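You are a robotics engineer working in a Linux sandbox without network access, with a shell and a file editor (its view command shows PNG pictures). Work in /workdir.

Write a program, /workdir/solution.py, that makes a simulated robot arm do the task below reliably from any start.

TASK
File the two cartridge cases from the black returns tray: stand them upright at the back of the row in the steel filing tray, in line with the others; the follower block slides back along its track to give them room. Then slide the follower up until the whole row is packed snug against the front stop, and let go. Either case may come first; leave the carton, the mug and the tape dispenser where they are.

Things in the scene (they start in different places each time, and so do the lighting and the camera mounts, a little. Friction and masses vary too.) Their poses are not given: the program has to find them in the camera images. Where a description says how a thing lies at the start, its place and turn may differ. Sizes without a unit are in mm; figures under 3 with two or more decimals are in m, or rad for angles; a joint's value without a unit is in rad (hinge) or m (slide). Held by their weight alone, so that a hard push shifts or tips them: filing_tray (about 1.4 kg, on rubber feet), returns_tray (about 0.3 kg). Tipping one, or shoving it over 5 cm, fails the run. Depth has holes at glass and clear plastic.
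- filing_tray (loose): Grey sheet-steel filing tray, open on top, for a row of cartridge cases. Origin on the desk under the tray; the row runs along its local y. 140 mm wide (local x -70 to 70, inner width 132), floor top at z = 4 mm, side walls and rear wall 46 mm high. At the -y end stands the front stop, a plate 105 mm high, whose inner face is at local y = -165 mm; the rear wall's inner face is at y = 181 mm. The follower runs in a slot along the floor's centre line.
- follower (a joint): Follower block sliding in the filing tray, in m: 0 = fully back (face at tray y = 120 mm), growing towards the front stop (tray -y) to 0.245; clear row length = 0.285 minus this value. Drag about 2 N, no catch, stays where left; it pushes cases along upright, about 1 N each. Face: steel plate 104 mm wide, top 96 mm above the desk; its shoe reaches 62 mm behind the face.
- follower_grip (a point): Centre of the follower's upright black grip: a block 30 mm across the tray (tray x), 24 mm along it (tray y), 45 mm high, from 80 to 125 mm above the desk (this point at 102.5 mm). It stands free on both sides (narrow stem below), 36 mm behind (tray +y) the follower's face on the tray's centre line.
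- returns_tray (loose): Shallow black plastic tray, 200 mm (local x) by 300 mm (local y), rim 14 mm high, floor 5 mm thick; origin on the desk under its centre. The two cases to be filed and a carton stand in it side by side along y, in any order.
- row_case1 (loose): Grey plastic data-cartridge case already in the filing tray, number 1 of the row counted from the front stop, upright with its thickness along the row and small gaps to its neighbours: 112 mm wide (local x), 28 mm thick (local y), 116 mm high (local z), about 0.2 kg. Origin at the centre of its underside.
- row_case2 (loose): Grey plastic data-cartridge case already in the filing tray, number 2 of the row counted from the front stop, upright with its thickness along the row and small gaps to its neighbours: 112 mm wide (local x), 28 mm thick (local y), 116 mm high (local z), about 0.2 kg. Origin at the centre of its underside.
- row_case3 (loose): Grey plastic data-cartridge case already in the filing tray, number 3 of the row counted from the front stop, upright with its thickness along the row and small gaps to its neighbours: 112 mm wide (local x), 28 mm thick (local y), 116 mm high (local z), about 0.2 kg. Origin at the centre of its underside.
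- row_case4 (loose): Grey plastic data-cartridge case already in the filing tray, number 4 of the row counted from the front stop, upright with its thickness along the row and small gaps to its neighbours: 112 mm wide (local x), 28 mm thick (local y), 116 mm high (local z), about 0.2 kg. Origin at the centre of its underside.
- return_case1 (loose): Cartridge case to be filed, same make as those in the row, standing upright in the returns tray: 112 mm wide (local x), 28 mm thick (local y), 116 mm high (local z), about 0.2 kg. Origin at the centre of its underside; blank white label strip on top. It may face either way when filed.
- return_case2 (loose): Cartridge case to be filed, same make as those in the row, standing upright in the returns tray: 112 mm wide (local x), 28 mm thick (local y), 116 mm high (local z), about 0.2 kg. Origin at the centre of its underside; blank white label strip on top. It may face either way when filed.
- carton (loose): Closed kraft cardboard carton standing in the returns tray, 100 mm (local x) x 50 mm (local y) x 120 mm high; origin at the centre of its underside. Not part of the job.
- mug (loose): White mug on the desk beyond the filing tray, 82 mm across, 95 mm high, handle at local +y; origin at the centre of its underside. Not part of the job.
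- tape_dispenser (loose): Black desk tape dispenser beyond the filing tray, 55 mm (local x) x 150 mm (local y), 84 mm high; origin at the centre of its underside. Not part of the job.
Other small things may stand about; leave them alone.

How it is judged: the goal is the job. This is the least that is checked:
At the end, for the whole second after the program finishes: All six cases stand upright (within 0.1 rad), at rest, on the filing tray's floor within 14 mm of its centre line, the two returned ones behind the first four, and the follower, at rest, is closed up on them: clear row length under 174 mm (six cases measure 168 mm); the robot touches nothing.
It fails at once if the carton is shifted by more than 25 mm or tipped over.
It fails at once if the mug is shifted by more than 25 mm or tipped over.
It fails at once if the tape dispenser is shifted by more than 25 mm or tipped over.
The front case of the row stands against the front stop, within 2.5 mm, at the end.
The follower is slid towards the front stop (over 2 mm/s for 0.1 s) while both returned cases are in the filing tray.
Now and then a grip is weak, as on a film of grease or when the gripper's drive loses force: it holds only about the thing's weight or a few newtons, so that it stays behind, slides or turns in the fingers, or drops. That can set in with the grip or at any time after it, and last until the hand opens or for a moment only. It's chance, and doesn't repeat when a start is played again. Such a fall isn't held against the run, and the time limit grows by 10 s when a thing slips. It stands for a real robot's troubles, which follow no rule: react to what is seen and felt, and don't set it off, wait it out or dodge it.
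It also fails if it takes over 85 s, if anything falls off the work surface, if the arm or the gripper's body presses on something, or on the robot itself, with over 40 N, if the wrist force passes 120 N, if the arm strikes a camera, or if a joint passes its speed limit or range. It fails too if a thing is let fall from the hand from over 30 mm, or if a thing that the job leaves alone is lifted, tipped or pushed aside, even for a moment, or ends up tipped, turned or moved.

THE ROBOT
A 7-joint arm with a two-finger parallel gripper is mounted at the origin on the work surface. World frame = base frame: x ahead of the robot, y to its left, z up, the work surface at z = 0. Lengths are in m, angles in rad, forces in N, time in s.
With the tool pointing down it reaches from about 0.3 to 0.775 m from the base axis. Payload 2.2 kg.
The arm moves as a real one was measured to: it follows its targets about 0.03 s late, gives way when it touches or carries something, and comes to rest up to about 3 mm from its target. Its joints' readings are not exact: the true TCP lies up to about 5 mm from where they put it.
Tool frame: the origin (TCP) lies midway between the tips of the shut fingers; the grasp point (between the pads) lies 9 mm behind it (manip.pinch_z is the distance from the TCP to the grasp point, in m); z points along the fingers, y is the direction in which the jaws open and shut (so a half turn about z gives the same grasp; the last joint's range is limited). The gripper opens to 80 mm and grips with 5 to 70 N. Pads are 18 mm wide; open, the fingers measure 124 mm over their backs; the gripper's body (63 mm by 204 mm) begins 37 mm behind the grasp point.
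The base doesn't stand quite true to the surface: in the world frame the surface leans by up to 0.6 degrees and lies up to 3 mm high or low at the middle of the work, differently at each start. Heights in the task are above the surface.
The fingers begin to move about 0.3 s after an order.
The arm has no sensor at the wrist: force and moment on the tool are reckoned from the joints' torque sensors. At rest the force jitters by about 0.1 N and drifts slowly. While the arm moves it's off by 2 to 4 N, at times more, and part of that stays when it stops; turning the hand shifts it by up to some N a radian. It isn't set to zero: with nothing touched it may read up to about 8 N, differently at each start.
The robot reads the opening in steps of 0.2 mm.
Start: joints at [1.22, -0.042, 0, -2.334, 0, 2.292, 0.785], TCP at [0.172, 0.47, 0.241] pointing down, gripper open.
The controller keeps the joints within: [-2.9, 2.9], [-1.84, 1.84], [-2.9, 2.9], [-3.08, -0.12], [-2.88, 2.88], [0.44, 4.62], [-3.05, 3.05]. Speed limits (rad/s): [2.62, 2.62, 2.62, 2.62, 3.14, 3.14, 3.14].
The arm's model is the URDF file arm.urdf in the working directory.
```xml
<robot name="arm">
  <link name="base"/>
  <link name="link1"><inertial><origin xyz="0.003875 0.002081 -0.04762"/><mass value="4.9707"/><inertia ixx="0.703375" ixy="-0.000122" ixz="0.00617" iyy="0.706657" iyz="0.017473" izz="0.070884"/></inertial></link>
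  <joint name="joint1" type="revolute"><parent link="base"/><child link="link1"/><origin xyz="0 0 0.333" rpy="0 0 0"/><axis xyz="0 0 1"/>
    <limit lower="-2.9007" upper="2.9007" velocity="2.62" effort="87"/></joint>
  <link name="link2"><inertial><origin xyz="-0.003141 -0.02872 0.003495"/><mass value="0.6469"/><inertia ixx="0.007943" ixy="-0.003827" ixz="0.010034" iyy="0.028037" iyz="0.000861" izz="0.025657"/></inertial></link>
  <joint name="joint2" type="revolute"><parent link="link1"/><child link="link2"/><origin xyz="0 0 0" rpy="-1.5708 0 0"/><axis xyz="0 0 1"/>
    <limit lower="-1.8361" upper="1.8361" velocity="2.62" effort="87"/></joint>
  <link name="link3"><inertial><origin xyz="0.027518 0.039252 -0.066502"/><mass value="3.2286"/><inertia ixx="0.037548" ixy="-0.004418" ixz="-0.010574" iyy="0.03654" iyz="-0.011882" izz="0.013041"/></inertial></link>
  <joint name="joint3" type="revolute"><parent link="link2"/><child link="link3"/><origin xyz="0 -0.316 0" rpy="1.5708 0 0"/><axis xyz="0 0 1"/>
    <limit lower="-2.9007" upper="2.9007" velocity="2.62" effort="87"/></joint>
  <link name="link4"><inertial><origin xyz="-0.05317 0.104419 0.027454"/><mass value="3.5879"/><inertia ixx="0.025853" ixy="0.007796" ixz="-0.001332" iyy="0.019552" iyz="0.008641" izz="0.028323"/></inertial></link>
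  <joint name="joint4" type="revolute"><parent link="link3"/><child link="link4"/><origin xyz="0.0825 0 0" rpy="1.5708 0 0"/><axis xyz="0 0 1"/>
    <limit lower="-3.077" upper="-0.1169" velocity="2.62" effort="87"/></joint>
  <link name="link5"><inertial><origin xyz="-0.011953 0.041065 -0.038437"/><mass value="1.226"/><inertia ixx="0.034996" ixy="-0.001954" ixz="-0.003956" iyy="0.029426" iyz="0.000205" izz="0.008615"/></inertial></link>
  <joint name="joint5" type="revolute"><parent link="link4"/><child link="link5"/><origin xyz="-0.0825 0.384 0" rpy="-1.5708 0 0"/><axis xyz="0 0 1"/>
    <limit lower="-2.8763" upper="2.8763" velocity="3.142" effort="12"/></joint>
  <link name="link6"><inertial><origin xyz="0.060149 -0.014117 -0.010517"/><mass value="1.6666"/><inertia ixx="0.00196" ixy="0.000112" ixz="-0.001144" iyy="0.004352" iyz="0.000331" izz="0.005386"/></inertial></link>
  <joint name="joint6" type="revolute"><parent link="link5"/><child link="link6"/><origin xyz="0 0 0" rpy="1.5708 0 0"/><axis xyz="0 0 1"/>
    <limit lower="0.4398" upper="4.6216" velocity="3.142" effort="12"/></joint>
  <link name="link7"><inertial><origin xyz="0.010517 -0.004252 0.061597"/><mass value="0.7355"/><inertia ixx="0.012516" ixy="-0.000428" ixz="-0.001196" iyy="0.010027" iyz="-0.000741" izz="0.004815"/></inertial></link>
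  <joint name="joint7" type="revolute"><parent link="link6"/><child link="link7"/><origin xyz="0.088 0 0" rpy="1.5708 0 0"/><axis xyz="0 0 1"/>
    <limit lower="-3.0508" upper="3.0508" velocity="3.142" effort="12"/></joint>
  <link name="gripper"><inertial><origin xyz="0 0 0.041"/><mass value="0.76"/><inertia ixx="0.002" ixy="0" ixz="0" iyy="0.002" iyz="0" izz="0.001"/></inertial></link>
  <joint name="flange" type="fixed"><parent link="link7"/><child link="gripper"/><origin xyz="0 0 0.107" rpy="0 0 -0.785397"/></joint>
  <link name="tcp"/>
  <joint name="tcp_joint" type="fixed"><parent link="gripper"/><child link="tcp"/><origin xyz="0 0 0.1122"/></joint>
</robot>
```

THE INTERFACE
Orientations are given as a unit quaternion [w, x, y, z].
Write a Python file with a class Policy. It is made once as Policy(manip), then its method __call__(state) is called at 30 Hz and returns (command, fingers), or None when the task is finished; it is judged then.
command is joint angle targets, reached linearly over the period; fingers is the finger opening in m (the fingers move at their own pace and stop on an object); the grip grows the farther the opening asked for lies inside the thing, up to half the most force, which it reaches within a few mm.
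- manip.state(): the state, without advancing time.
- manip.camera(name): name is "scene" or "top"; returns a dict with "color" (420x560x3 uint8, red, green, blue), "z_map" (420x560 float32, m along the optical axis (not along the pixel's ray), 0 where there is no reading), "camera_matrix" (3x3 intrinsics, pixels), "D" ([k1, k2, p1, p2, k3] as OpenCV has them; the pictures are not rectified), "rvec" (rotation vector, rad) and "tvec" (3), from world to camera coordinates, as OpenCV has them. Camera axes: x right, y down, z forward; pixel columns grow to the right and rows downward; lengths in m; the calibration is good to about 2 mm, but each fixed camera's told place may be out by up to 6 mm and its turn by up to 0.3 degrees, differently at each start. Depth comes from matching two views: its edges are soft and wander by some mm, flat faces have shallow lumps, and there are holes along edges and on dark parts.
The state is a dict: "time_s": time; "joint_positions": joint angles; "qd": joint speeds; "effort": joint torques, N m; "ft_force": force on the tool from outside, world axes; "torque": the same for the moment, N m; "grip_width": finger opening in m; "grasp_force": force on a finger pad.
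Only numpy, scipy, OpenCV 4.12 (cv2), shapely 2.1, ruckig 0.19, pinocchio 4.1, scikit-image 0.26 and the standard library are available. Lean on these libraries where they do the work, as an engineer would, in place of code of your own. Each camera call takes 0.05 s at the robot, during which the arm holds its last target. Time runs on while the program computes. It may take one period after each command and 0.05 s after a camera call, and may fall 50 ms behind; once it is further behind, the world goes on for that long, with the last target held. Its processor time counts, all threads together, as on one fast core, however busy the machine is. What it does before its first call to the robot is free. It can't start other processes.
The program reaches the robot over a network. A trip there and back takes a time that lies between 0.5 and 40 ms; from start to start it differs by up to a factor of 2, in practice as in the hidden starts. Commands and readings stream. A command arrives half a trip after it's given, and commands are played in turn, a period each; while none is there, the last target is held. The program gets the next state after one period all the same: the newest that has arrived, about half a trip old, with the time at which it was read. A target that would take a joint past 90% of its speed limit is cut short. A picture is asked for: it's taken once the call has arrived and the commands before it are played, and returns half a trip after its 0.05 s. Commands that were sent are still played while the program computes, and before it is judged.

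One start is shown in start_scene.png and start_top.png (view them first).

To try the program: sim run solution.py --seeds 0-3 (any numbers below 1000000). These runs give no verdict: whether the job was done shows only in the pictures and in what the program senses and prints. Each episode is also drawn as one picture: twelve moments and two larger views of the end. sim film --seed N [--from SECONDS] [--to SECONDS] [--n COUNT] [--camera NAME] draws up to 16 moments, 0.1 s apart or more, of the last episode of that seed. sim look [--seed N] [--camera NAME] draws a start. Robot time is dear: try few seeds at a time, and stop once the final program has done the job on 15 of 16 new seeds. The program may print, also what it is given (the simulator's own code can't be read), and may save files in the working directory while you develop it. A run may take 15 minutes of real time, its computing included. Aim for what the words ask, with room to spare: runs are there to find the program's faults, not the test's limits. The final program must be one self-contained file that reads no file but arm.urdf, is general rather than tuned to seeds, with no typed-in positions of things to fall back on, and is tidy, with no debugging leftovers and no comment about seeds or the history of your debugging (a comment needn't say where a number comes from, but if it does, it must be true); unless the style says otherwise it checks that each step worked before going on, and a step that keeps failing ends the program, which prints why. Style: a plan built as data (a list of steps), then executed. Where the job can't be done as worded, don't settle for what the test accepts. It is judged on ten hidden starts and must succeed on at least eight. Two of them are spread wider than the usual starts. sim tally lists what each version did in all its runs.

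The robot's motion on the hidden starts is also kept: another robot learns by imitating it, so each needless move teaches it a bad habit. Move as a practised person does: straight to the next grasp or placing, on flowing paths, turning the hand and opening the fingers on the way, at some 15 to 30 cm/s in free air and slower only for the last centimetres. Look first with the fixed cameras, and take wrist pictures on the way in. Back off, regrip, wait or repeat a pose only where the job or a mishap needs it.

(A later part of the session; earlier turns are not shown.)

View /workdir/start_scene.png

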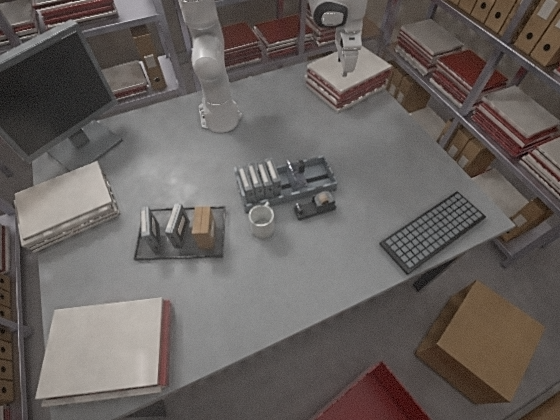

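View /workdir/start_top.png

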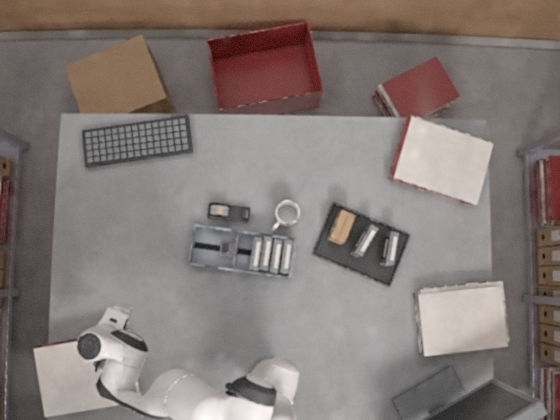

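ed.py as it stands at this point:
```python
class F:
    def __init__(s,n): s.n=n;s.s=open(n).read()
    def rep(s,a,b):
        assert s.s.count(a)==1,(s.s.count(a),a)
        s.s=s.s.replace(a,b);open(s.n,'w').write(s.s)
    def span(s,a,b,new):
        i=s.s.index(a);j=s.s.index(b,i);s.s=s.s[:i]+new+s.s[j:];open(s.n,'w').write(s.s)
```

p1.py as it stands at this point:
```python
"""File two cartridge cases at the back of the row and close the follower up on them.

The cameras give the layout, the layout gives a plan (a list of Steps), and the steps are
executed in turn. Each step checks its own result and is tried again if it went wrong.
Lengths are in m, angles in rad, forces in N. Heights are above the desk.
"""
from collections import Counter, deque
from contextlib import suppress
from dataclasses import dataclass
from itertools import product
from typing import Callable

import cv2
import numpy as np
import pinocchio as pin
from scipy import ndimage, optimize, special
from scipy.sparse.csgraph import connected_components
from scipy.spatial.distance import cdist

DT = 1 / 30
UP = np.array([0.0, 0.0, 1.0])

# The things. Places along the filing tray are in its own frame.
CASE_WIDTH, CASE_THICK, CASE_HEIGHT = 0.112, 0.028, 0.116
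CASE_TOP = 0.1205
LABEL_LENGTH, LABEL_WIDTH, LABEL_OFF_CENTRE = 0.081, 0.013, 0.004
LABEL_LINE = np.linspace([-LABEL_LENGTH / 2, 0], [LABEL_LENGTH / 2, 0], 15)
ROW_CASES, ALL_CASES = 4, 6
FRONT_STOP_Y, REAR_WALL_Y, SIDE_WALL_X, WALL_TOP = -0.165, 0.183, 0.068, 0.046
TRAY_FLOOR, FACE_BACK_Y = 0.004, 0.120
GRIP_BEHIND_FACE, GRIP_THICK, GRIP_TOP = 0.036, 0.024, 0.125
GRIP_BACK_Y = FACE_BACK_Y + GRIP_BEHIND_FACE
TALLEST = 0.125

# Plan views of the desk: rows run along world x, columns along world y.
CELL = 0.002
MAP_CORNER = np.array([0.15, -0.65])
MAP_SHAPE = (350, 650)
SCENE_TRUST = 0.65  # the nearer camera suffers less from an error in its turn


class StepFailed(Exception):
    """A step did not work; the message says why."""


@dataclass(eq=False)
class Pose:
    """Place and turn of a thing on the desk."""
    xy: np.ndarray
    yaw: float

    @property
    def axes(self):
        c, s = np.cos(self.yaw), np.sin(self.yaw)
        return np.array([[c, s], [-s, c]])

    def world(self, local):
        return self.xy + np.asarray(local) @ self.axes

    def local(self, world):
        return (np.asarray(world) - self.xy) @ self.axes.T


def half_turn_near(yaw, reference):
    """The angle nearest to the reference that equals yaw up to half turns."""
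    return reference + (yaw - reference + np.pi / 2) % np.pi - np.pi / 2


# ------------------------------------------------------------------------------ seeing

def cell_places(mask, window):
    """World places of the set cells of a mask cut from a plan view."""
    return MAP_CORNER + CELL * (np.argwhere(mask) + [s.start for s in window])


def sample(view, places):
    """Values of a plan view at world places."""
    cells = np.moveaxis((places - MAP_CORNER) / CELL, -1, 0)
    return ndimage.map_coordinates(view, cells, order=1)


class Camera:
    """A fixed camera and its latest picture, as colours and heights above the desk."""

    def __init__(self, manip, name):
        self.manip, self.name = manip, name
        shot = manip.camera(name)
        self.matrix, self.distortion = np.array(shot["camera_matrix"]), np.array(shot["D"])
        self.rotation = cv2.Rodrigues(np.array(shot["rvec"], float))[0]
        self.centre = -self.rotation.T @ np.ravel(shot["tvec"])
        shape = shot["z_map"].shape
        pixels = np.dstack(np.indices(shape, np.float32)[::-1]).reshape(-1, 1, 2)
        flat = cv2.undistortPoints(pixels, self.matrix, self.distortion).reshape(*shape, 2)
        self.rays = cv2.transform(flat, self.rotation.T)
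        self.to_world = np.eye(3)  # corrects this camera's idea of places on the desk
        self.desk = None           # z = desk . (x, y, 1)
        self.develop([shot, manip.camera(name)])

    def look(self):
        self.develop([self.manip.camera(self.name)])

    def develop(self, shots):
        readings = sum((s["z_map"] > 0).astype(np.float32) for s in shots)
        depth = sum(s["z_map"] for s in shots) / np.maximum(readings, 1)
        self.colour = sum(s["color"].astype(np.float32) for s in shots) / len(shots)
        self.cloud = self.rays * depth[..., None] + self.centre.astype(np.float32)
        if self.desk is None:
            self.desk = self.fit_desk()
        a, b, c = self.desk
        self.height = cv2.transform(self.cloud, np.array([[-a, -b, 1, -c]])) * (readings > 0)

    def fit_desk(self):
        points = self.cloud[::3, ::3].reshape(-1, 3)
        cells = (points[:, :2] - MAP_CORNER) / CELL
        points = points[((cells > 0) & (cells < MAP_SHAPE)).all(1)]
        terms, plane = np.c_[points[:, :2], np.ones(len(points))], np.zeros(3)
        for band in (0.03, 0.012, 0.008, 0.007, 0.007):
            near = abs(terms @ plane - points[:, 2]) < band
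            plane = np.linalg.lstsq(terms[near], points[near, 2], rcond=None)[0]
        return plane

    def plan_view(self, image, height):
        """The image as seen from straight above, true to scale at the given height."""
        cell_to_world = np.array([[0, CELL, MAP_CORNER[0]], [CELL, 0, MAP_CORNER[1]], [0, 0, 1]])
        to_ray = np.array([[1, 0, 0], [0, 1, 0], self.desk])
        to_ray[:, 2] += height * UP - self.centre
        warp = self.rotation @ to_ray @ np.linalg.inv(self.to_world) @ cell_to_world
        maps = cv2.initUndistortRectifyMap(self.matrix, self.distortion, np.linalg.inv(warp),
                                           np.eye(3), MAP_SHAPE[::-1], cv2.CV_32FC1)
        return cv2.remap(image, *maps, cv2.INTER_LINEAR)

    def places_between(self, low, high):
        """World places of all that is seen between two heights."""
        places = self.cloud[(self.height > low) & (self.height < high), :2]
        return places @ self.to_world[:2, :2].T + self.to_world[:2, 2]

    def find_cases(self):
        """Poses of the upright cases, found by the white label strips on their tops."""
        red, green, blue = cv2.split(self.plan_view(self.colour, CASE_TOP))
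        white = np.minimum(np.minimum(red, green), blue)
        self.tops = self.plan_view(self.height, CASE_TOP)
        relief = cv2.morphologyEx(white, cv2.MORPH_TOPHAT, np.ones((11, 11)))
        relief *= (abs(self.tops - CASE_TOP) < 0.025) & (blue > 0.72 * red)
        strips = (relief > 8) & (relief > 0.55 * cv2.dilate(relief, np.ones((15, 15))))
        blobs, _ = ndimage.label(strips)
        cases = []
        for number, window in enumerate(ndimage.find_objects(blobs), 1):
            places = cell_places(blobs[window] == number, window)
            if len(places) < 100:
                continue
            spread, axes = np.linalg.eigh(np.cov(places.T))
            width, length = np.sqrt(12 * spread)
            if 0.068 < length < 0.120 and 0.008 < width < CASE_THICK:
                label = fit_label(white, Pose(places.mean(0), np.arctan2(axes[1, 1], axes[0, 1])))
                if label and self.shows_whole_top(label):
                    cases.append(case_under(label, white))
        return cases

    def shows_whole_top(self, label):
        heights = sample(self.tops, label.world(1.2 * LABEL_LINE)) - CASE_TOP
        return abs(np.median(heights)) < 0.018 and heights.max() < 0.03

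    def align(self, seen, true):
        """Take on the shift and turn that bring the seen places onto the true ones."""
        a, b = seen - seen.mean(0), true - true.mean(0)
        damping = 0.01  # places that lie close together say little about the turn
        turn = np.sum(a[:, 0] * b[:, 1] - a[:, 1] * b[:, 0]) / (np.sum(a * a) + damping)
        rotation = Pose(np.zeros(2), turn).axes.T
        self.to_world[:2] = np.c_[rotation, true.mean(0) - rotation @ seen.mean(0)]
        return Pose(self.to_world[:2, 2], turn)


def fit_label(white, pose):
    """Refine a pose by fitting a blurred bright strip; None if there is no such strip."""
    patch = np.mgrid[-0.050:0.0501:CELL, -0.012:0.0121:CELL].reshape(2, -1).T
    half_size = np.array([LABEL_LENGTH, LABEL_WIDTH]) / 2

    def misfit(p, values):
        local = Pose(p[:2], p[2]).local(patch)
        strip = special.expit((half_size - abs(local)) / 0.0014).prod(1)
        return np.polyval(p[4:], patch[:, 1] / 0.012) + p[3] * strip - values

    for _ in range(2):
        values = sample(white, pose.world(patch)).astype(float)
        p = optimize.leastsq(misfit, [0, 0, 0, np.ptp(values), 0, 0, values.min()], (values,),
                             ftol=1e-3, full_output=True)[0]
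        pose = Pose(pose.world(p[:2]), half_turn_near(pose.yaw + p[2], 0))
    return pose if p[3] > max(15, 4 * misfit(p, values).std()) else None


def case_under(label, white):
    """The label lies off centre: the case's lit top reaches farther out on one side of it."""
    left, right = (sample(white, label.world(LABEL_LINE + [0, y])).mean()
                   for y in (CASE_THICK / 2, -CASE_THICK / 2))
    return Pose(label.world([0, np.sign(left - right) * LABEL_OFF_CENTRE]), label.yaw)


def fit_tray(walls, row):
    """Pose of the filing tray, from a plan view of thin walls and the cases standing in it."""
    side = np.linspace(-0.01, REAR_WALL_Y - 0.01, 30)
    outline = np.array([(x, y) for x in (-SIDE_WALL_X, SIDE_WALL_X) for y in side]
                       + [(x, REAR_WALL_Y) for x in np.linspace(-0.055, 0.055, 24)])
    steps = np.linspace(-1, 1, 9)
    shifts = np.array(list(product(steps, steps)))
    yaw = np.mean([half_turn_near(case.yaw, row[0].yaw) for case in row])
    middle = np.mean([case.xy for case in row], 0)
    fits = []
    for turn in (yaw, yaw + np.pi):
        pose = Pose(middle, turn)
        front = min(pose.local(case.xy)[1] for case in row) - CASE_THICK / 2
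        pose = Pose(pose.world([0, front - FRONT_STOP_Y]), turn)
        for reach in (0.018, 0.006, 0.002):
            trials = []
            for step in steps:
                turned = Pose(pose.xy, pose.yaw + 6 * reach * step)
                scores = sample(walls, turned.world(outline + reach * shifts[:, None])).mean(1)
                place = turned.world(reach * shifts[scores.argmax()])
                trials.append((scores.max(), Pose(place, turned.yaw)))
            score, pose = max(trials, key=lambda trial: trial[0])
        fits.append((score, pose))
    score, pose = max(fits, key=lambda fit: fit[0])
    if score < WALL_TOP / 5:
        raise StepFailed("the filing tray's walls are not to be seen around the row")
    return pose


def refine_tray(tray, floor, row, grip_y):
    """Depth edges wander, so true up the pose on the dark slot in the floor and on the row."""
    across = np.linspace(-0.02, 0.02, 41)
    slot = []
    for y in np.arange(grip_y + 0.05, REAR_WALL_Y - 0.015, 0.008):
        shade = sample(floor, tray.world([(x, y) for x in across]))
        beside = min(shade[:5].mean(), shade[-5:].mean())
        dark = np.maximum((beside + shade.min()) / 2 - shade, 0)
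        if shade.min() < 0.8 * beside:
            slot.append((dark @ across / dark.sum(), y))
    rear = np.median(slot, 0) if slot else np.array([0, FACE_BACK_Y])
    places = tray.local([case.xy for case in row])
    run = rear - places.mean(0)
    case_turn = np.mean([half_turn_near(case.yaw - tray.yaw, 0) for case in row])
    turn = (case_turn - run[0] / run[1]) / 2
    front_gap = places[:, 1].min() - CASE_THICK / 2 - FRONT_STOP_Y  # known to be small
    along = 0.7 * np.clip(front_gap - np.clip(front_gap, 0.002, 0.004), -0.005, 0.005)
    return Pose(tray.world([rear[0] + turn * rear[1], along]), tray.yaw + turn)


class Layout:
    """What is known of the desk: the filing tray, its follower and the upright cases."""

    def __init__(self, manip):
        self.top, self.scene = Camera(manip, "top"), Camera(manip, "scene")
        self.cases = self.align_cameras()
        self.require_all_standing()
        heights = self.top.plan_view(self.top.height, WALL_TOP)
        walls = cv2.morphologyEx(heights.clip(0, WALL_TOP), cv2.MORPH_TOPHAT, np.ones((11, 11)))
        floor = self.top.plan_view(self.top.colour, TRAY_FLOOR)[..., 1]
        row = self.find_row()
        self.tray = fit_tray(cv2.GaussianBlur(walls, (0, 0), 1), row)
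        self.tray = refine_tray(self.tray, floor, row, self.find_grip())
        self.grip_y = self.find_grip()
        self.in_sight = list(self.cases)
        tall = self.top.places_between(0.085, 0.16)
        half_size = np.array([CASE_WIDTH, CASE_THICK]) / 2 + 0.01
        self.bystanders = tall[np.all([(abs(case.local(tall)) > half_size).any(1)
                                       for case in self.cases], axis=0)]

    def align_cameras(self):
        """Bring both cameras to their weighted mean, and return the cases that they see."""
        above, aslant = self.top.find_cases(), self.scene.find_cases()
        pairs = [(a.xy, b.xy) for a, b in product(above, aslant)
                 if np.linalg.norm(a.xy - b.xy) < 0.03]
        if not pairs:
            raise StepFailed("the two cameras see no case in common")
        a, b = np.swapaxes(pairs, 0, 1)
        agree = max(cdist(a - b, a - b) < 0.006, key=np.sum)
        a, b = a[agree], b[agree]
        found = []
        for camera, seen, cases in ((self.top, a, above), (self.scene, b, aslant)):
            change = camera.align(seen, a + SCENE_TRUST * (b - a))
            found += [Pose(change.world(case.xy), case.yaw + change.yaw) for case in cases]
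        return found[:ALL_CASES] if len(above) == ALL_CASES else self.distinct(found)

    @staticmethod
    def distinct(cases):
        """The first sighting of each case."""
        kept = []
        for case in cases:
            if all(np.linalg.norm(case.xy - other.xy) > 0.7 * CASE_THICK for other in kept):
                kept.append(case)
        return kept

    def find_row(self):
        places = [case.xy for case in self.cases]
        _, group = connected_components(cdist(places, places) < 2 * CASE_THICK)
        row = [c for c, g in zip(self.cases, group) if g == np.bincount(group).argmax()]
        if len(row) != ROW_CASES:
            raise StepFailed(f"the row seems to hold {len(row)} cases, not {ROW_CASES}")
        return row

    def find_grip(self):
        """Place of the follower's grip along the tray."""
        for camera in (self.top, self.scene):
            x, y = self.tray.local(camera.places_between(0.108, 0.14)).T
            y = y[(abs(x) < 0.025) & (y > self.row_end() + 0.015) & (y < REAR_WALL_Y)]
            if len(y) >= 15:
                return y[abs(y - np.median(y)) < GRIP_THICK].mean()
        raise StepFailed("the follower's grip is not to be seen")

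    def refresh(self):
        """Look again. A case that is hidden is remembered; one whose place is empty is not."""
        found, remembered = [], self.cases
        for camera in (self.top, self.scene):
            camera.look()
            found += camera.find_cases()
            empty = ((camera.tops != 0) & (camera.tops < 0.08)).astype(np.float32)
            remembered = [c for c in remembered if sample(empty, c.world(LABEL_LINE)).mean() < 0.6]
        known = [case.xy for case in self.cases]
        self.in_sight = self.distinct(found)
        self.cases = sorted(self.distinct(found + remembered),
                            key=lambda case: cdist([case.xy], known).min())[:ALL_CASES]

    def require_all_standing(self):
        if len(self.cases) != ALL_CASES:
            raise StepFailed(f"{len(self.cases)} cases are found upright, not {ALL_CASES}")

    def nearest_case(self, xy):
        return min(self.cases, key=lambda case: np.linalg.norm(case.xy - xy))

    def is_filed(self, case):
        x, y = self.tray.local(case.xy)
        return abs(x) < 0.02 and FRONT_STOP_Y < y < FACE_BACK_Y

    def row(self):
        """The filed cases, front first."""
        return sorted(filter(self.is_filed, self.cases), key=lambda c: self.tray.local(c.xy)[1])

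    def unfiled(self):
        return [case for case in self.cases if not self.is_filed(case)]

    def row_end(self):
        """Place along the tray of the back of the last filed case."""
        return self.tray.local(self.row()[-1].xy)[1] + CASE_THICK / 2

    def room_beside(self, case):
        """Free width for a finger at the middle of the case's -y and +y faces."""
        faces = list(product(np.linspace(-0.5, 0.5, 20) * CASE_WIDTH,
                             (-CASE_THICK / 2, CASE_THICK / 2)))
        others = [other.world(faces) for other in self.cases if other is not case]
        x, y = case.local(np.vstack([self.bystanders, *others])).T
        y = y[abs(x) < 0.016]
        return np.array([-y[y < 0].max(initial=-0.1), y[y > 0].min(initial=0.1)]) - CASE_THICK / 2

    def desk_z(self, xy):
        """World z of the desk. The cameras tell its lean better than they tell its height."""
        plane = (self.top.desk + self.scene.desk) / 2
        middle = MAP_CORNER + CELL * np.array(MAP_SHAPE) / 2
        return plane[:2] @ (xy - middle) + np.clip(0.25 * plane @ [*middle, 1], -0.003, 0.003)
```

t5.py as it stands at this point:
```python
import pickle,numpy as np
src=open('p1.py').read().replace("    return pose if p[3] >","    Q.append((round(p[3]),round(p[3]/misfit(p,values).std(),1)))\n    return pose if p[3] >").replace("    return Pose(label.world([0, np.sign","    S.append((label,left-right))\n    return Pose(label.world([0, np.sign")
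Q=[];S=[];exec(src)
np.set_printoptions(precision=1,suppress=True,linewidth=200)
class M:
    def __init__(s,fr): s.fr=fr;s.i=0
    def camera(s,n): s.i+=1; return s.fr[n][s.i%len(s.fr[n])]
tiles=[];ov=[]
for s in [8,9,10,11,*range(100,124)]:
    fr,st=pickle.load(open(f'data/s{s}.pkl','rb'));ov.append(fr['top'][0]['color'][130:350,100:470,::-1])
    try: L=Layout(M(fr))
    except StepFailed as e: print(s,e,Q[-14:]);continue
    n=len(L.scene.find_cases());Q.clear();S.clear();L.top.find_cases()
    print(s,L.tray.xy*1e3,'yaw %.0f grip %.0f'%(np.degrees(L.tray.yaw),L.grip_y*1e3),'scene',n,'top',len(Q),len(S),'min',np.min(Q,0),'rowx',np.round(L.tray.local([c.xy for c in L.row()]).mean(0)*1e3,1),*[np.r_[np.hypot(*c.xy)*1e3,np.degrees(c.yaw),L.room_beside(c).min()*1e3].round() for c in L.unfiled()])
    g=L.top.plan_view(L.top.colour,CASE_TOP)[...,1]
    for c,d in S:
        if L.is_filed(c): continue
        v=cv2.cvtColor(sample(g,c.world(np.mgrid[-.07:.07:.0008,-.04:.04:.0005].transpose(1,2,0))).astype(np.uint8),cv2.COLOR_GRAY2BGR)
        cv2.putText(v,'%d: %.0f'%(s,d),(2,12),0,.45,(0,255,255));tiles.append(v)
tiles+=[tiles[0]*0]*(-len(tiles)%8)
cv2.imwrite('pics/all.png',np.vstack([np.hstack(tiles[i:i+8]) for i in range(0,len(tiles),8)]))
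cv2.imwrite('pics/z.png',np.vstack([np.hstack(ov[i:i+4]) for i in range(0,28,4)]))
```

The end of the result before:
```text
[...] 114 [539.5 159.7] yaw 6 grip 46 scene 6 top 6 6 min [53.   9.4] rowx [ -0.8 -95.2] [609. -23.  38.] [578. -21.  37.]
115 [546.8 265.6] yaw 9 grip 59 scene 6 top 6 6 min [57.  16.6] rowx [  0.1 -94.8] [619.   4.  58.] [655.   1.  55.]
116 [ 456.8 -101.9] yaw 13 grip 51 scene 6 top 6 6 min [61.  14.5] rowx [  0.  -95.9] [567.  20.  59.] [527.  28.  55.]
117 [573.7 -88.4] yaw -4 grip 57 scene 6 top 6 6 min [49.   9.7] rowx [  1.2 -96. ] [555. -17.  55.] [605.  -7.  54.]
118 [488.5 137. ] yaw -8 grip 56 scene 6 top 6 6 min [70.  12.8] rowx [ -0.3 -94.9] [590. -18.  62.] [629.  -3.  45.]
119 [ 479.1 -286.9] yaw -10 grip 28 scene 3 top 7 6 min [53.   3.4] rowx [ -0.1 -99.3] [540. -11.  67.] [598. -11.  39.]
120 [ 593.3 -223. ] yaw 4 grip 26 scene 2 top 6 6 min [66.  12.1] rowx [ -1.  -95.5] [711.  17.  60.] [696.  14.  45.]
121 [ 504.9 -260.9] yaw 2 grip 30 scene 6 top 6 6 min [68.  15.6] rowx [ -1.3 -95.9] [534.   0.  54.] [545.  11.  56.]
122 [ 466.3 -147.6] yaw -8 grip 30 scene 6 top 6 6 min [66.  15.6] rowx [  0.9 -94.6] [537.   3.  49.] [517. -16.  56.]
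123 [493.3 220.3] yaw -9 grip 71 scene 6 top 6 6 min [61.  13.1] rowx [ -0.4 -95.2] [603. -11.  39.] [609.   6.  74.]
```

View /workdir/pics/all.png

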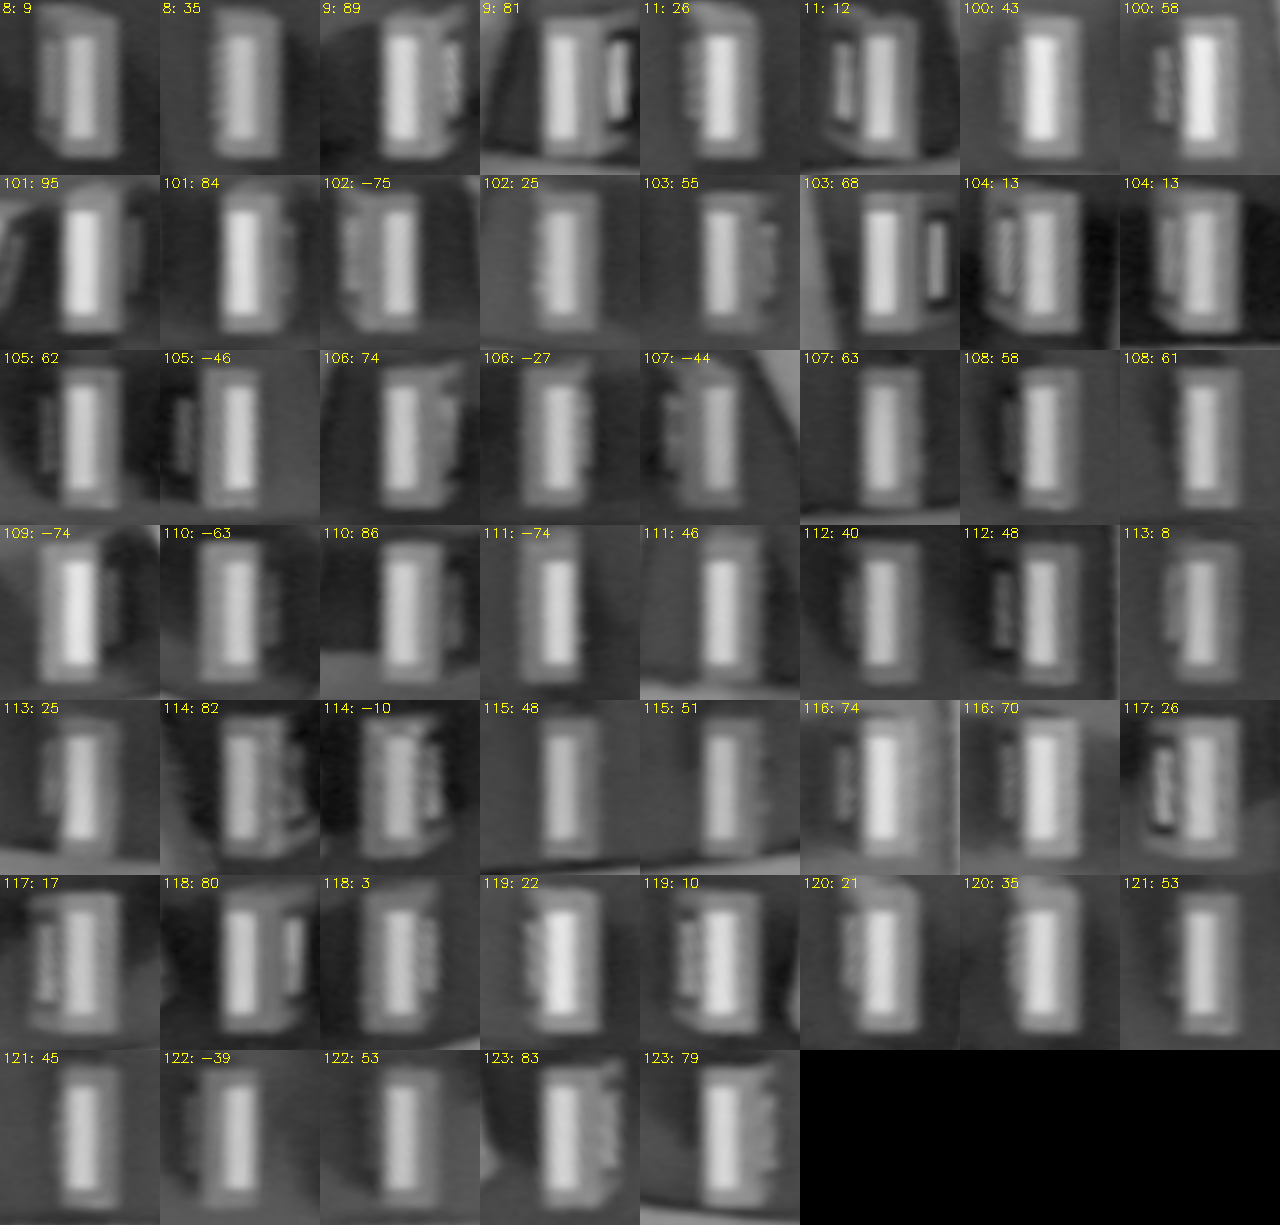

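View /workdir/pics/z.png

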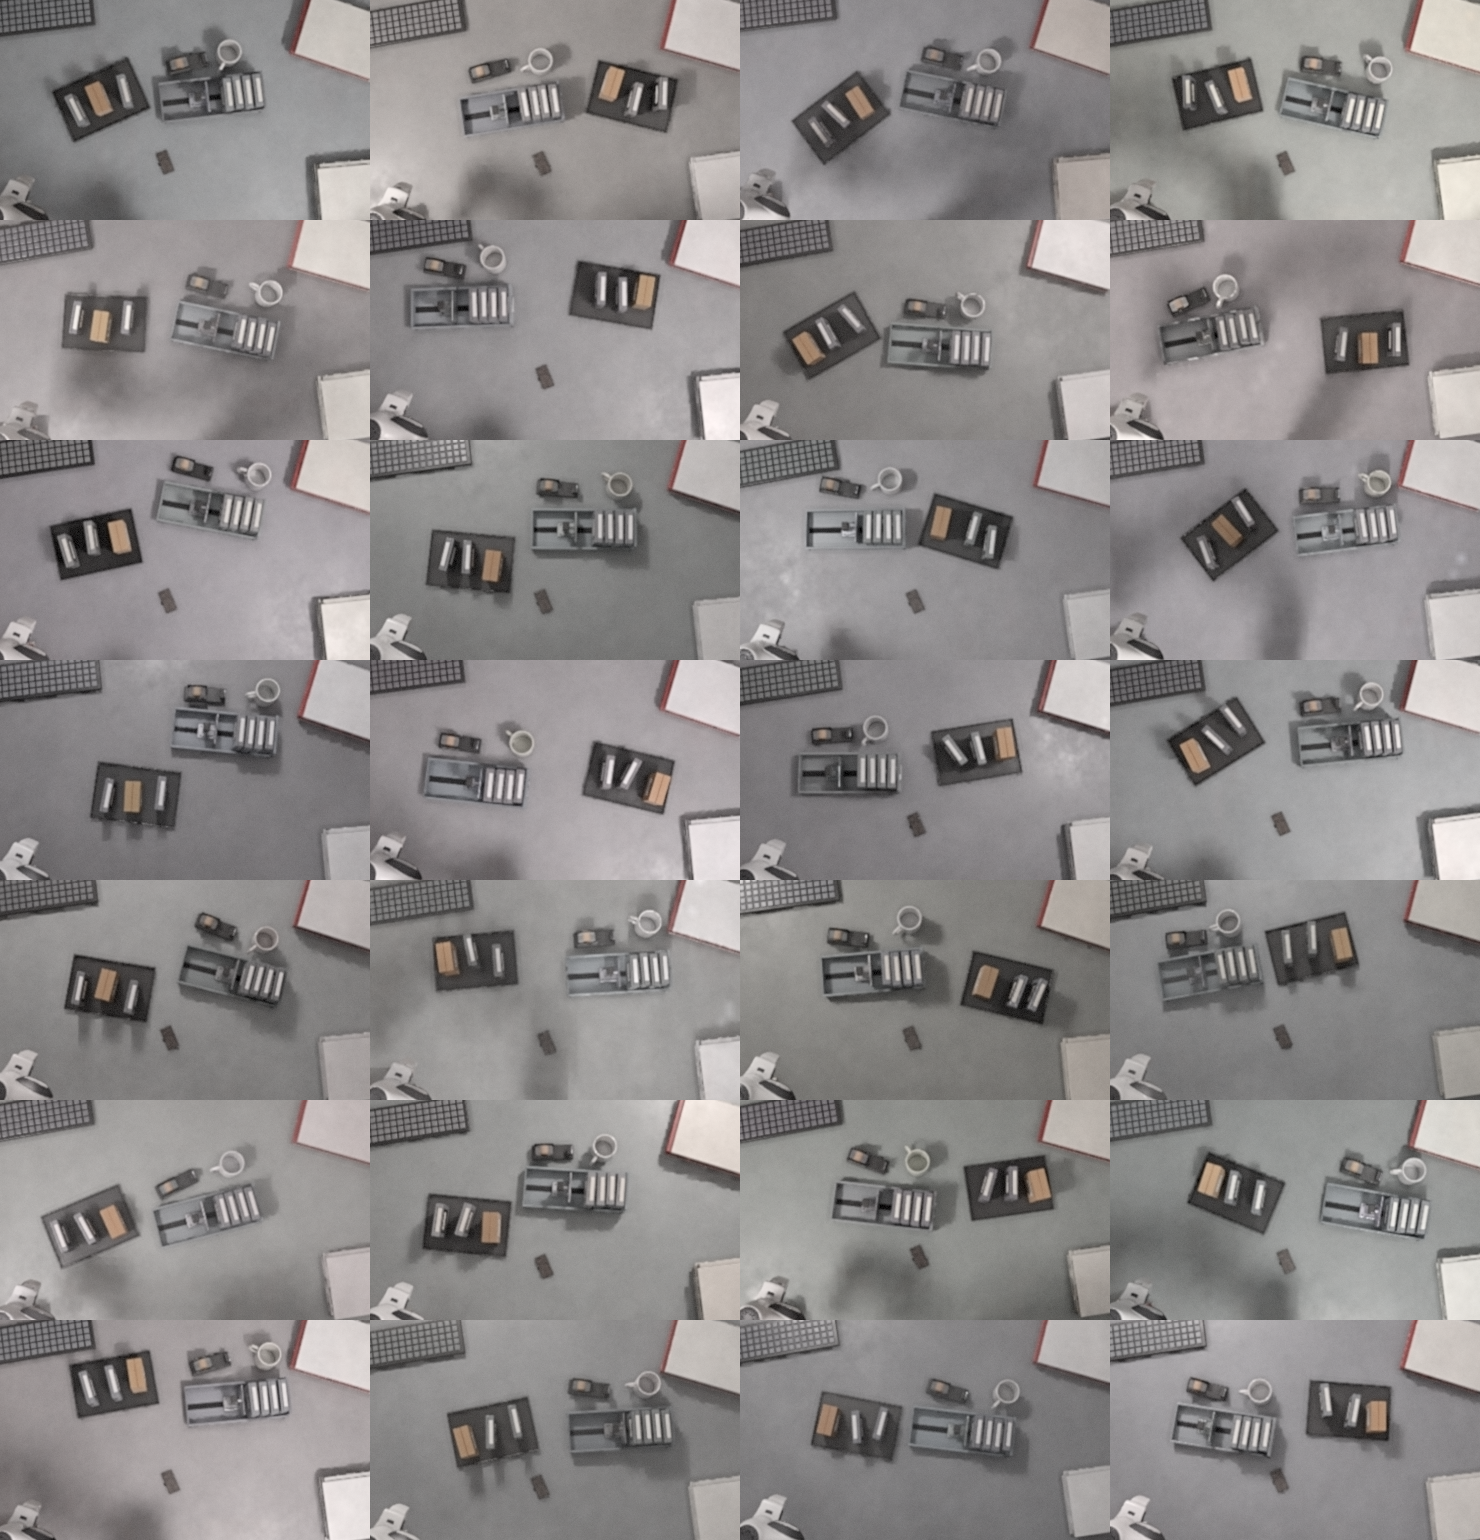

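```bash
cd /workdir; python3 - <<'E'
from ed import F
f=F('p1.py')
f.span("        heights = sample(self.tops, label","    def align(",'''        lines = 1.2 * LABEL_LINE + np.array([[[0, y]] for y in (-0.007, 0, 0.007)])
        heights = sample(self.tops, label.world(lines)) - CASE_TOP
        return np.median(heights, axis=1).max() > -0.012 and heights.max() < 0.04

''')
f.rep('''        relief *= (abs(self.tops - CASE_TOP) < 0.025) & (blue > 0.72 * red)
''','''        level = cv2.dilate(np.uint8(abs(self.tops - CASE_TOP) < 0.02), np.ones((5, 5)))
        relief *= level & (blue > 0.72 * red)
''')
f.rep("case_under(label, white))","case_under(label, white, self.centre))")
f.span("def case_under","def fit_tray",'''def case_under(label, white, eye):
    """The label lies off centre, so the grey of the top reaches farther out on one side of it.
    On the side towards the camera, the case's face can pass for more of the top."""
    grey = sample(white, label.world(list(product((-0.049, 0.049), (-0.003, 0, 0.003))))).mean()
    near = np.copysign(1, label.local(eye[:2])[1])
    odd_near, odd_far = (abs(sample(white, label.world(1.2 * LABEL_LINE + [0, y])) - grey).mean()
                         for y in (near * 0.0135, -near * 0.0135))
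    side = near if odd_far > odd_near + 0.05 * grey else -near
    return Pose(label.world([0, side * LABEL_OFF_CENTRE]), label.yaw)


''')
f=F('t5.py')
f.rep('''"    return Pose(label.world([0, np.sign","    S.append((label,left-right))\\n    return Pose(label.world([0, np.sign"''','''"    return Pose(label.world([0, side","    S.append((label,100*near*((odd_far-odd_near)/grey-.05)))\\n    return Pose(label.world([0, side"''')
f.rep("[8,9,10,11,*range(100,124)]","[*range(12),*range(100,124)]")
f.rep("*[np.r_[np.hypot(*c.xy)*1e3,np.degrees(c.yaw),L.room_beside(c).min()*1e3].round() for c in L.unfiled()]","[round(d) for c,d in S if L.is_filed(c)],[round(L.room_beside(c).min()*1e3) for c in L.unfiled()]")
E
python3 t5.py
```

View /workdir/pics/all.png

```text
0 [ 492.3 -108.9] yaw -14 grip 35 scene 6 top 6 6 min [69.  11.9] rowx [ -1.  -95.9] [18, 24, 19, 32] [47, 49]
1 [572.3 264.9] yaw 13 grip 42 scene 4 top 6 6 min [62.  15.3] rowx [ -0.3 -96.3] [43, 30, 27, 35] [47, 49]
2 [ 550.3 -132.7] yaw -12 grip 41 scene 6 top 6 6 min [60.  10.3] rowx [  0.3 -95.9] [24, 25, 25, 28] [32, 32]
3 [509.2 104.8] yaw 2 grip 18 scene 6 top 6 6 min [67.  13.3] rowx [  0.3 -95.5] [23, 39, 37, 35] [48, 48]
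4 [ 586.7 -120.2] yaw -12 grip 63 scene 3 top 6 6 min [70.  14.1] rowx [  0.6 -94.3] [1, 31, 16, 29] [48, 53]
5 [535.6 290. ] yaw -6 grip 43 scene 6 top 6 6 min [63.  12.4] rowx [  0.8 -95.4] [39, 36, 44, 47] [57, 46]
6 [ 428.8 -154.9] yaw -4 grip 73 scene 4 top 6 6 min [44.  12.3] rowx [  0. -95.] [4, 23, 16, 30] [50, 62]
7 [493.1 225.3] yaw -8 grip 67 scene 6 top 7 6 min [27.   3.3] rowx [  0.4 -96.3] [17, 37, 36, 38] [46, 49]
8 [ 550.4 -139.7] yaw 8 grip 57 scene 6 top 6 6 min [48.  13.5] rowx [  0.  -95.8] [27, 37, 24, 2] [44, 51]
9 [506.3 126.2] yaw 8 grip 54 scene 6 top 6 6 min [66. 13.] rowx [  1.6 -94.9] [54, 26, 42, 31] [51, 57]
10 [ 521.4 -133.8] yaw -10 grip 40 scene 4 top 6 6 min [52.  13.5] rowx [  1.9 -96.4] [16, 26, 17, 29] [53, 51]
11 [ 500.2 -158.7] yaw -13 grip 65 scene 3 top 6 6 min [67.  15.1] rowx [ -1.4 -93.5] [-8, 27, 31, 24] [54, 53]
100 [ 489.3 -180.6] yaw -13 grip 68 scene 5 top 7 6 min [38.   3.4] rowx [ -1.6 -96.8] [4, 18, 21, 18] [47, 44]
101 [553.2 314.4] yaw 2 grip 63 scene 6 top 6 6 min [75.  12.3] rowx [ -2.1 -95.7] [34, 32, 20, 7] [29, 43]
102 [438.2 -95.6] yaw -5 grip 43 scene 6 top 6 6 min [59.  12.1] rowx [ -2.1 -95. ] [-7, 33, 20, 27] [40, 70]
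103 [459.7 256.7] yaw 10 grip 32 scene 5 top 6 6 min [68.  14.6] rowx [ -0.2 -94.7] [26, 21, 14, 22] [50, 50]
104 [ 629.7 -134.2] yaw -10 grip 58 scene 6 top 6 6 min [56.  12.2] rowx [ -0.4 -93.2] [-5, 33, 36, 29] [58, 55]
105 [ 567.  -112.1] yaw 0 grip 70 scene 6 top 6 6 min [70.  13.3] rowx [  0.3 -95. ] [5, 24, 26, 22] [41, 41]
106 [573.2 222.1] yaw -1 grip 27 scene 6 top 6 6 min [70.  12.1] rowx [ -1.  -96.4] [25, 34, 41, 42] [40, 35]
107 [ 555.2 -232.2] yaw 6 grip 66 scene 4 top 6 6 min [59.  13.3] rowx [  0.7 -93.4] [15, 32, 33, 0] [72, 44]
108 [ 644.4 -157.4] yaw -5 grip 74 scene 6 top 7 6 min [24.   3.3] rowx [  0.6 -93.1] [34, -2, 22, 21] [46, 54]
109 [434.9 230.9] yaw -5 grip 20 scene 6 top 6 6 min [73.  13.6] rowx [ -2.2 -96.4] [31, 27, 22, 36] [44, 37]
110 [490.  253.8] yaw 0 grip 63 scene 6 top 7 6 min [25.   3.3] rowx [  1.4 -96.1] [21, 34, 42, 36] [54, 43]
111 [ 595.4 -235.6] yaw 4 grip 47 scene 6 top 6 6 min [76.  14.7] rowx [ -0.6 -93.3] [36, 35, 34, -10] [50, 61]
112 [ 536.2 -196.3] yaw -14 grip 35 scene 6 top 6 6 min [74.  14.8] rowx [  0.7 -94.1] [27, 25, 24, 18] [52, 48]
113 [ 558.6 -233.2] yaw 3 grip 45 scene 6 top 6 6 min [67.  13.4] rowx [ -0.7 -93.7] [28, 23, 27, -1] [56, 50]
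114 7 cases are found upright, not 6 [(75, np.float64(13.4)), (58, np.float64(12.5)), (52, np.float64(9.3)), (43, np.float64(5.0)), (61, np.float64(16.1)), (60, np.float64(19.7)), (62, np.float64(15.7)), (61, np.float64(13.1)), (77, np.float64(5.6)), (76, np.float64(10.8)), (78, np.float64(10.1)), (77, np.float64(11.2)), (81, np.float64(9.7)), (77, np.float64(10.4))]
115 [546.8 265.6] yaw 9 grip 59 scene 6 top 7 6 min [29.   3.3] rowx [  0.1 -94.8] [34, 39, 36, 13] [58, 55]
116 [ 456.9 -101.9] yaw 13 grip 51 scene 6 top 6 6 min [61.  14.5] rowx [  0.  -95.9] [21, 24, 20, 15] [59, 55]
117 [573.8 -88.4] yaw -4 grip 57 scene 6 top 7 7 min [40.   4.7] rowx [  1.2 -96. ] [6, 19, 32, 27] [55, 54]
118 [488.5 137. ] yaw -8 grip 56 scene 6 top 6 6 min [70.  12.9] rowx [ -0.3 -94.9] [20, 54, 46, 32] [54, 45]
119 [ 479.7 -286.7] yaw -10 grip 28 scene 3 top 6 6 min [70.  13.1] rowx [ -0.1 -99.3] [2, 41, 27, 47] [67, 39]
120 7 cases are found upright, not 6 [(73, np.float64(15.1)), (66, np.float64(14.8)), (69, np.float64(13.8)), (68, np.float64(12.5)), (69, np.float64(23.7)), (71, np.float64(14.4)), (68, np.float64(12.1)), (43, np.float64(4.2)), (69, np.float64(2.7)), (47, np.float64(2.7)), (52, np.float64(3.3)), (43, np.float64(2.6)), (81, np.float64(17.0)), (79, np.float64(16.4))]
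121 [ 504.9 -260.9] yaw 2 grip 30 scene 6 top 6 6 min [68.  15.6] rowx [ -1.3 -95.9] [29, 12, 24, 27] [54, 56]
122 [ 466.3 -147.6] yaw -8 grip 30 scene 6 top 7 6 min [17.   2.5] rowx [  0.9 -94.6] [12, 24, 15, 27] [49, 56]
123 [493.3 220.3] yaw -9 grip 71 scene 6 top 6 6 min [61.  13.1] rowx [ -0.4 -95.2] [25, 40, 39, 34] [39, 74]
```

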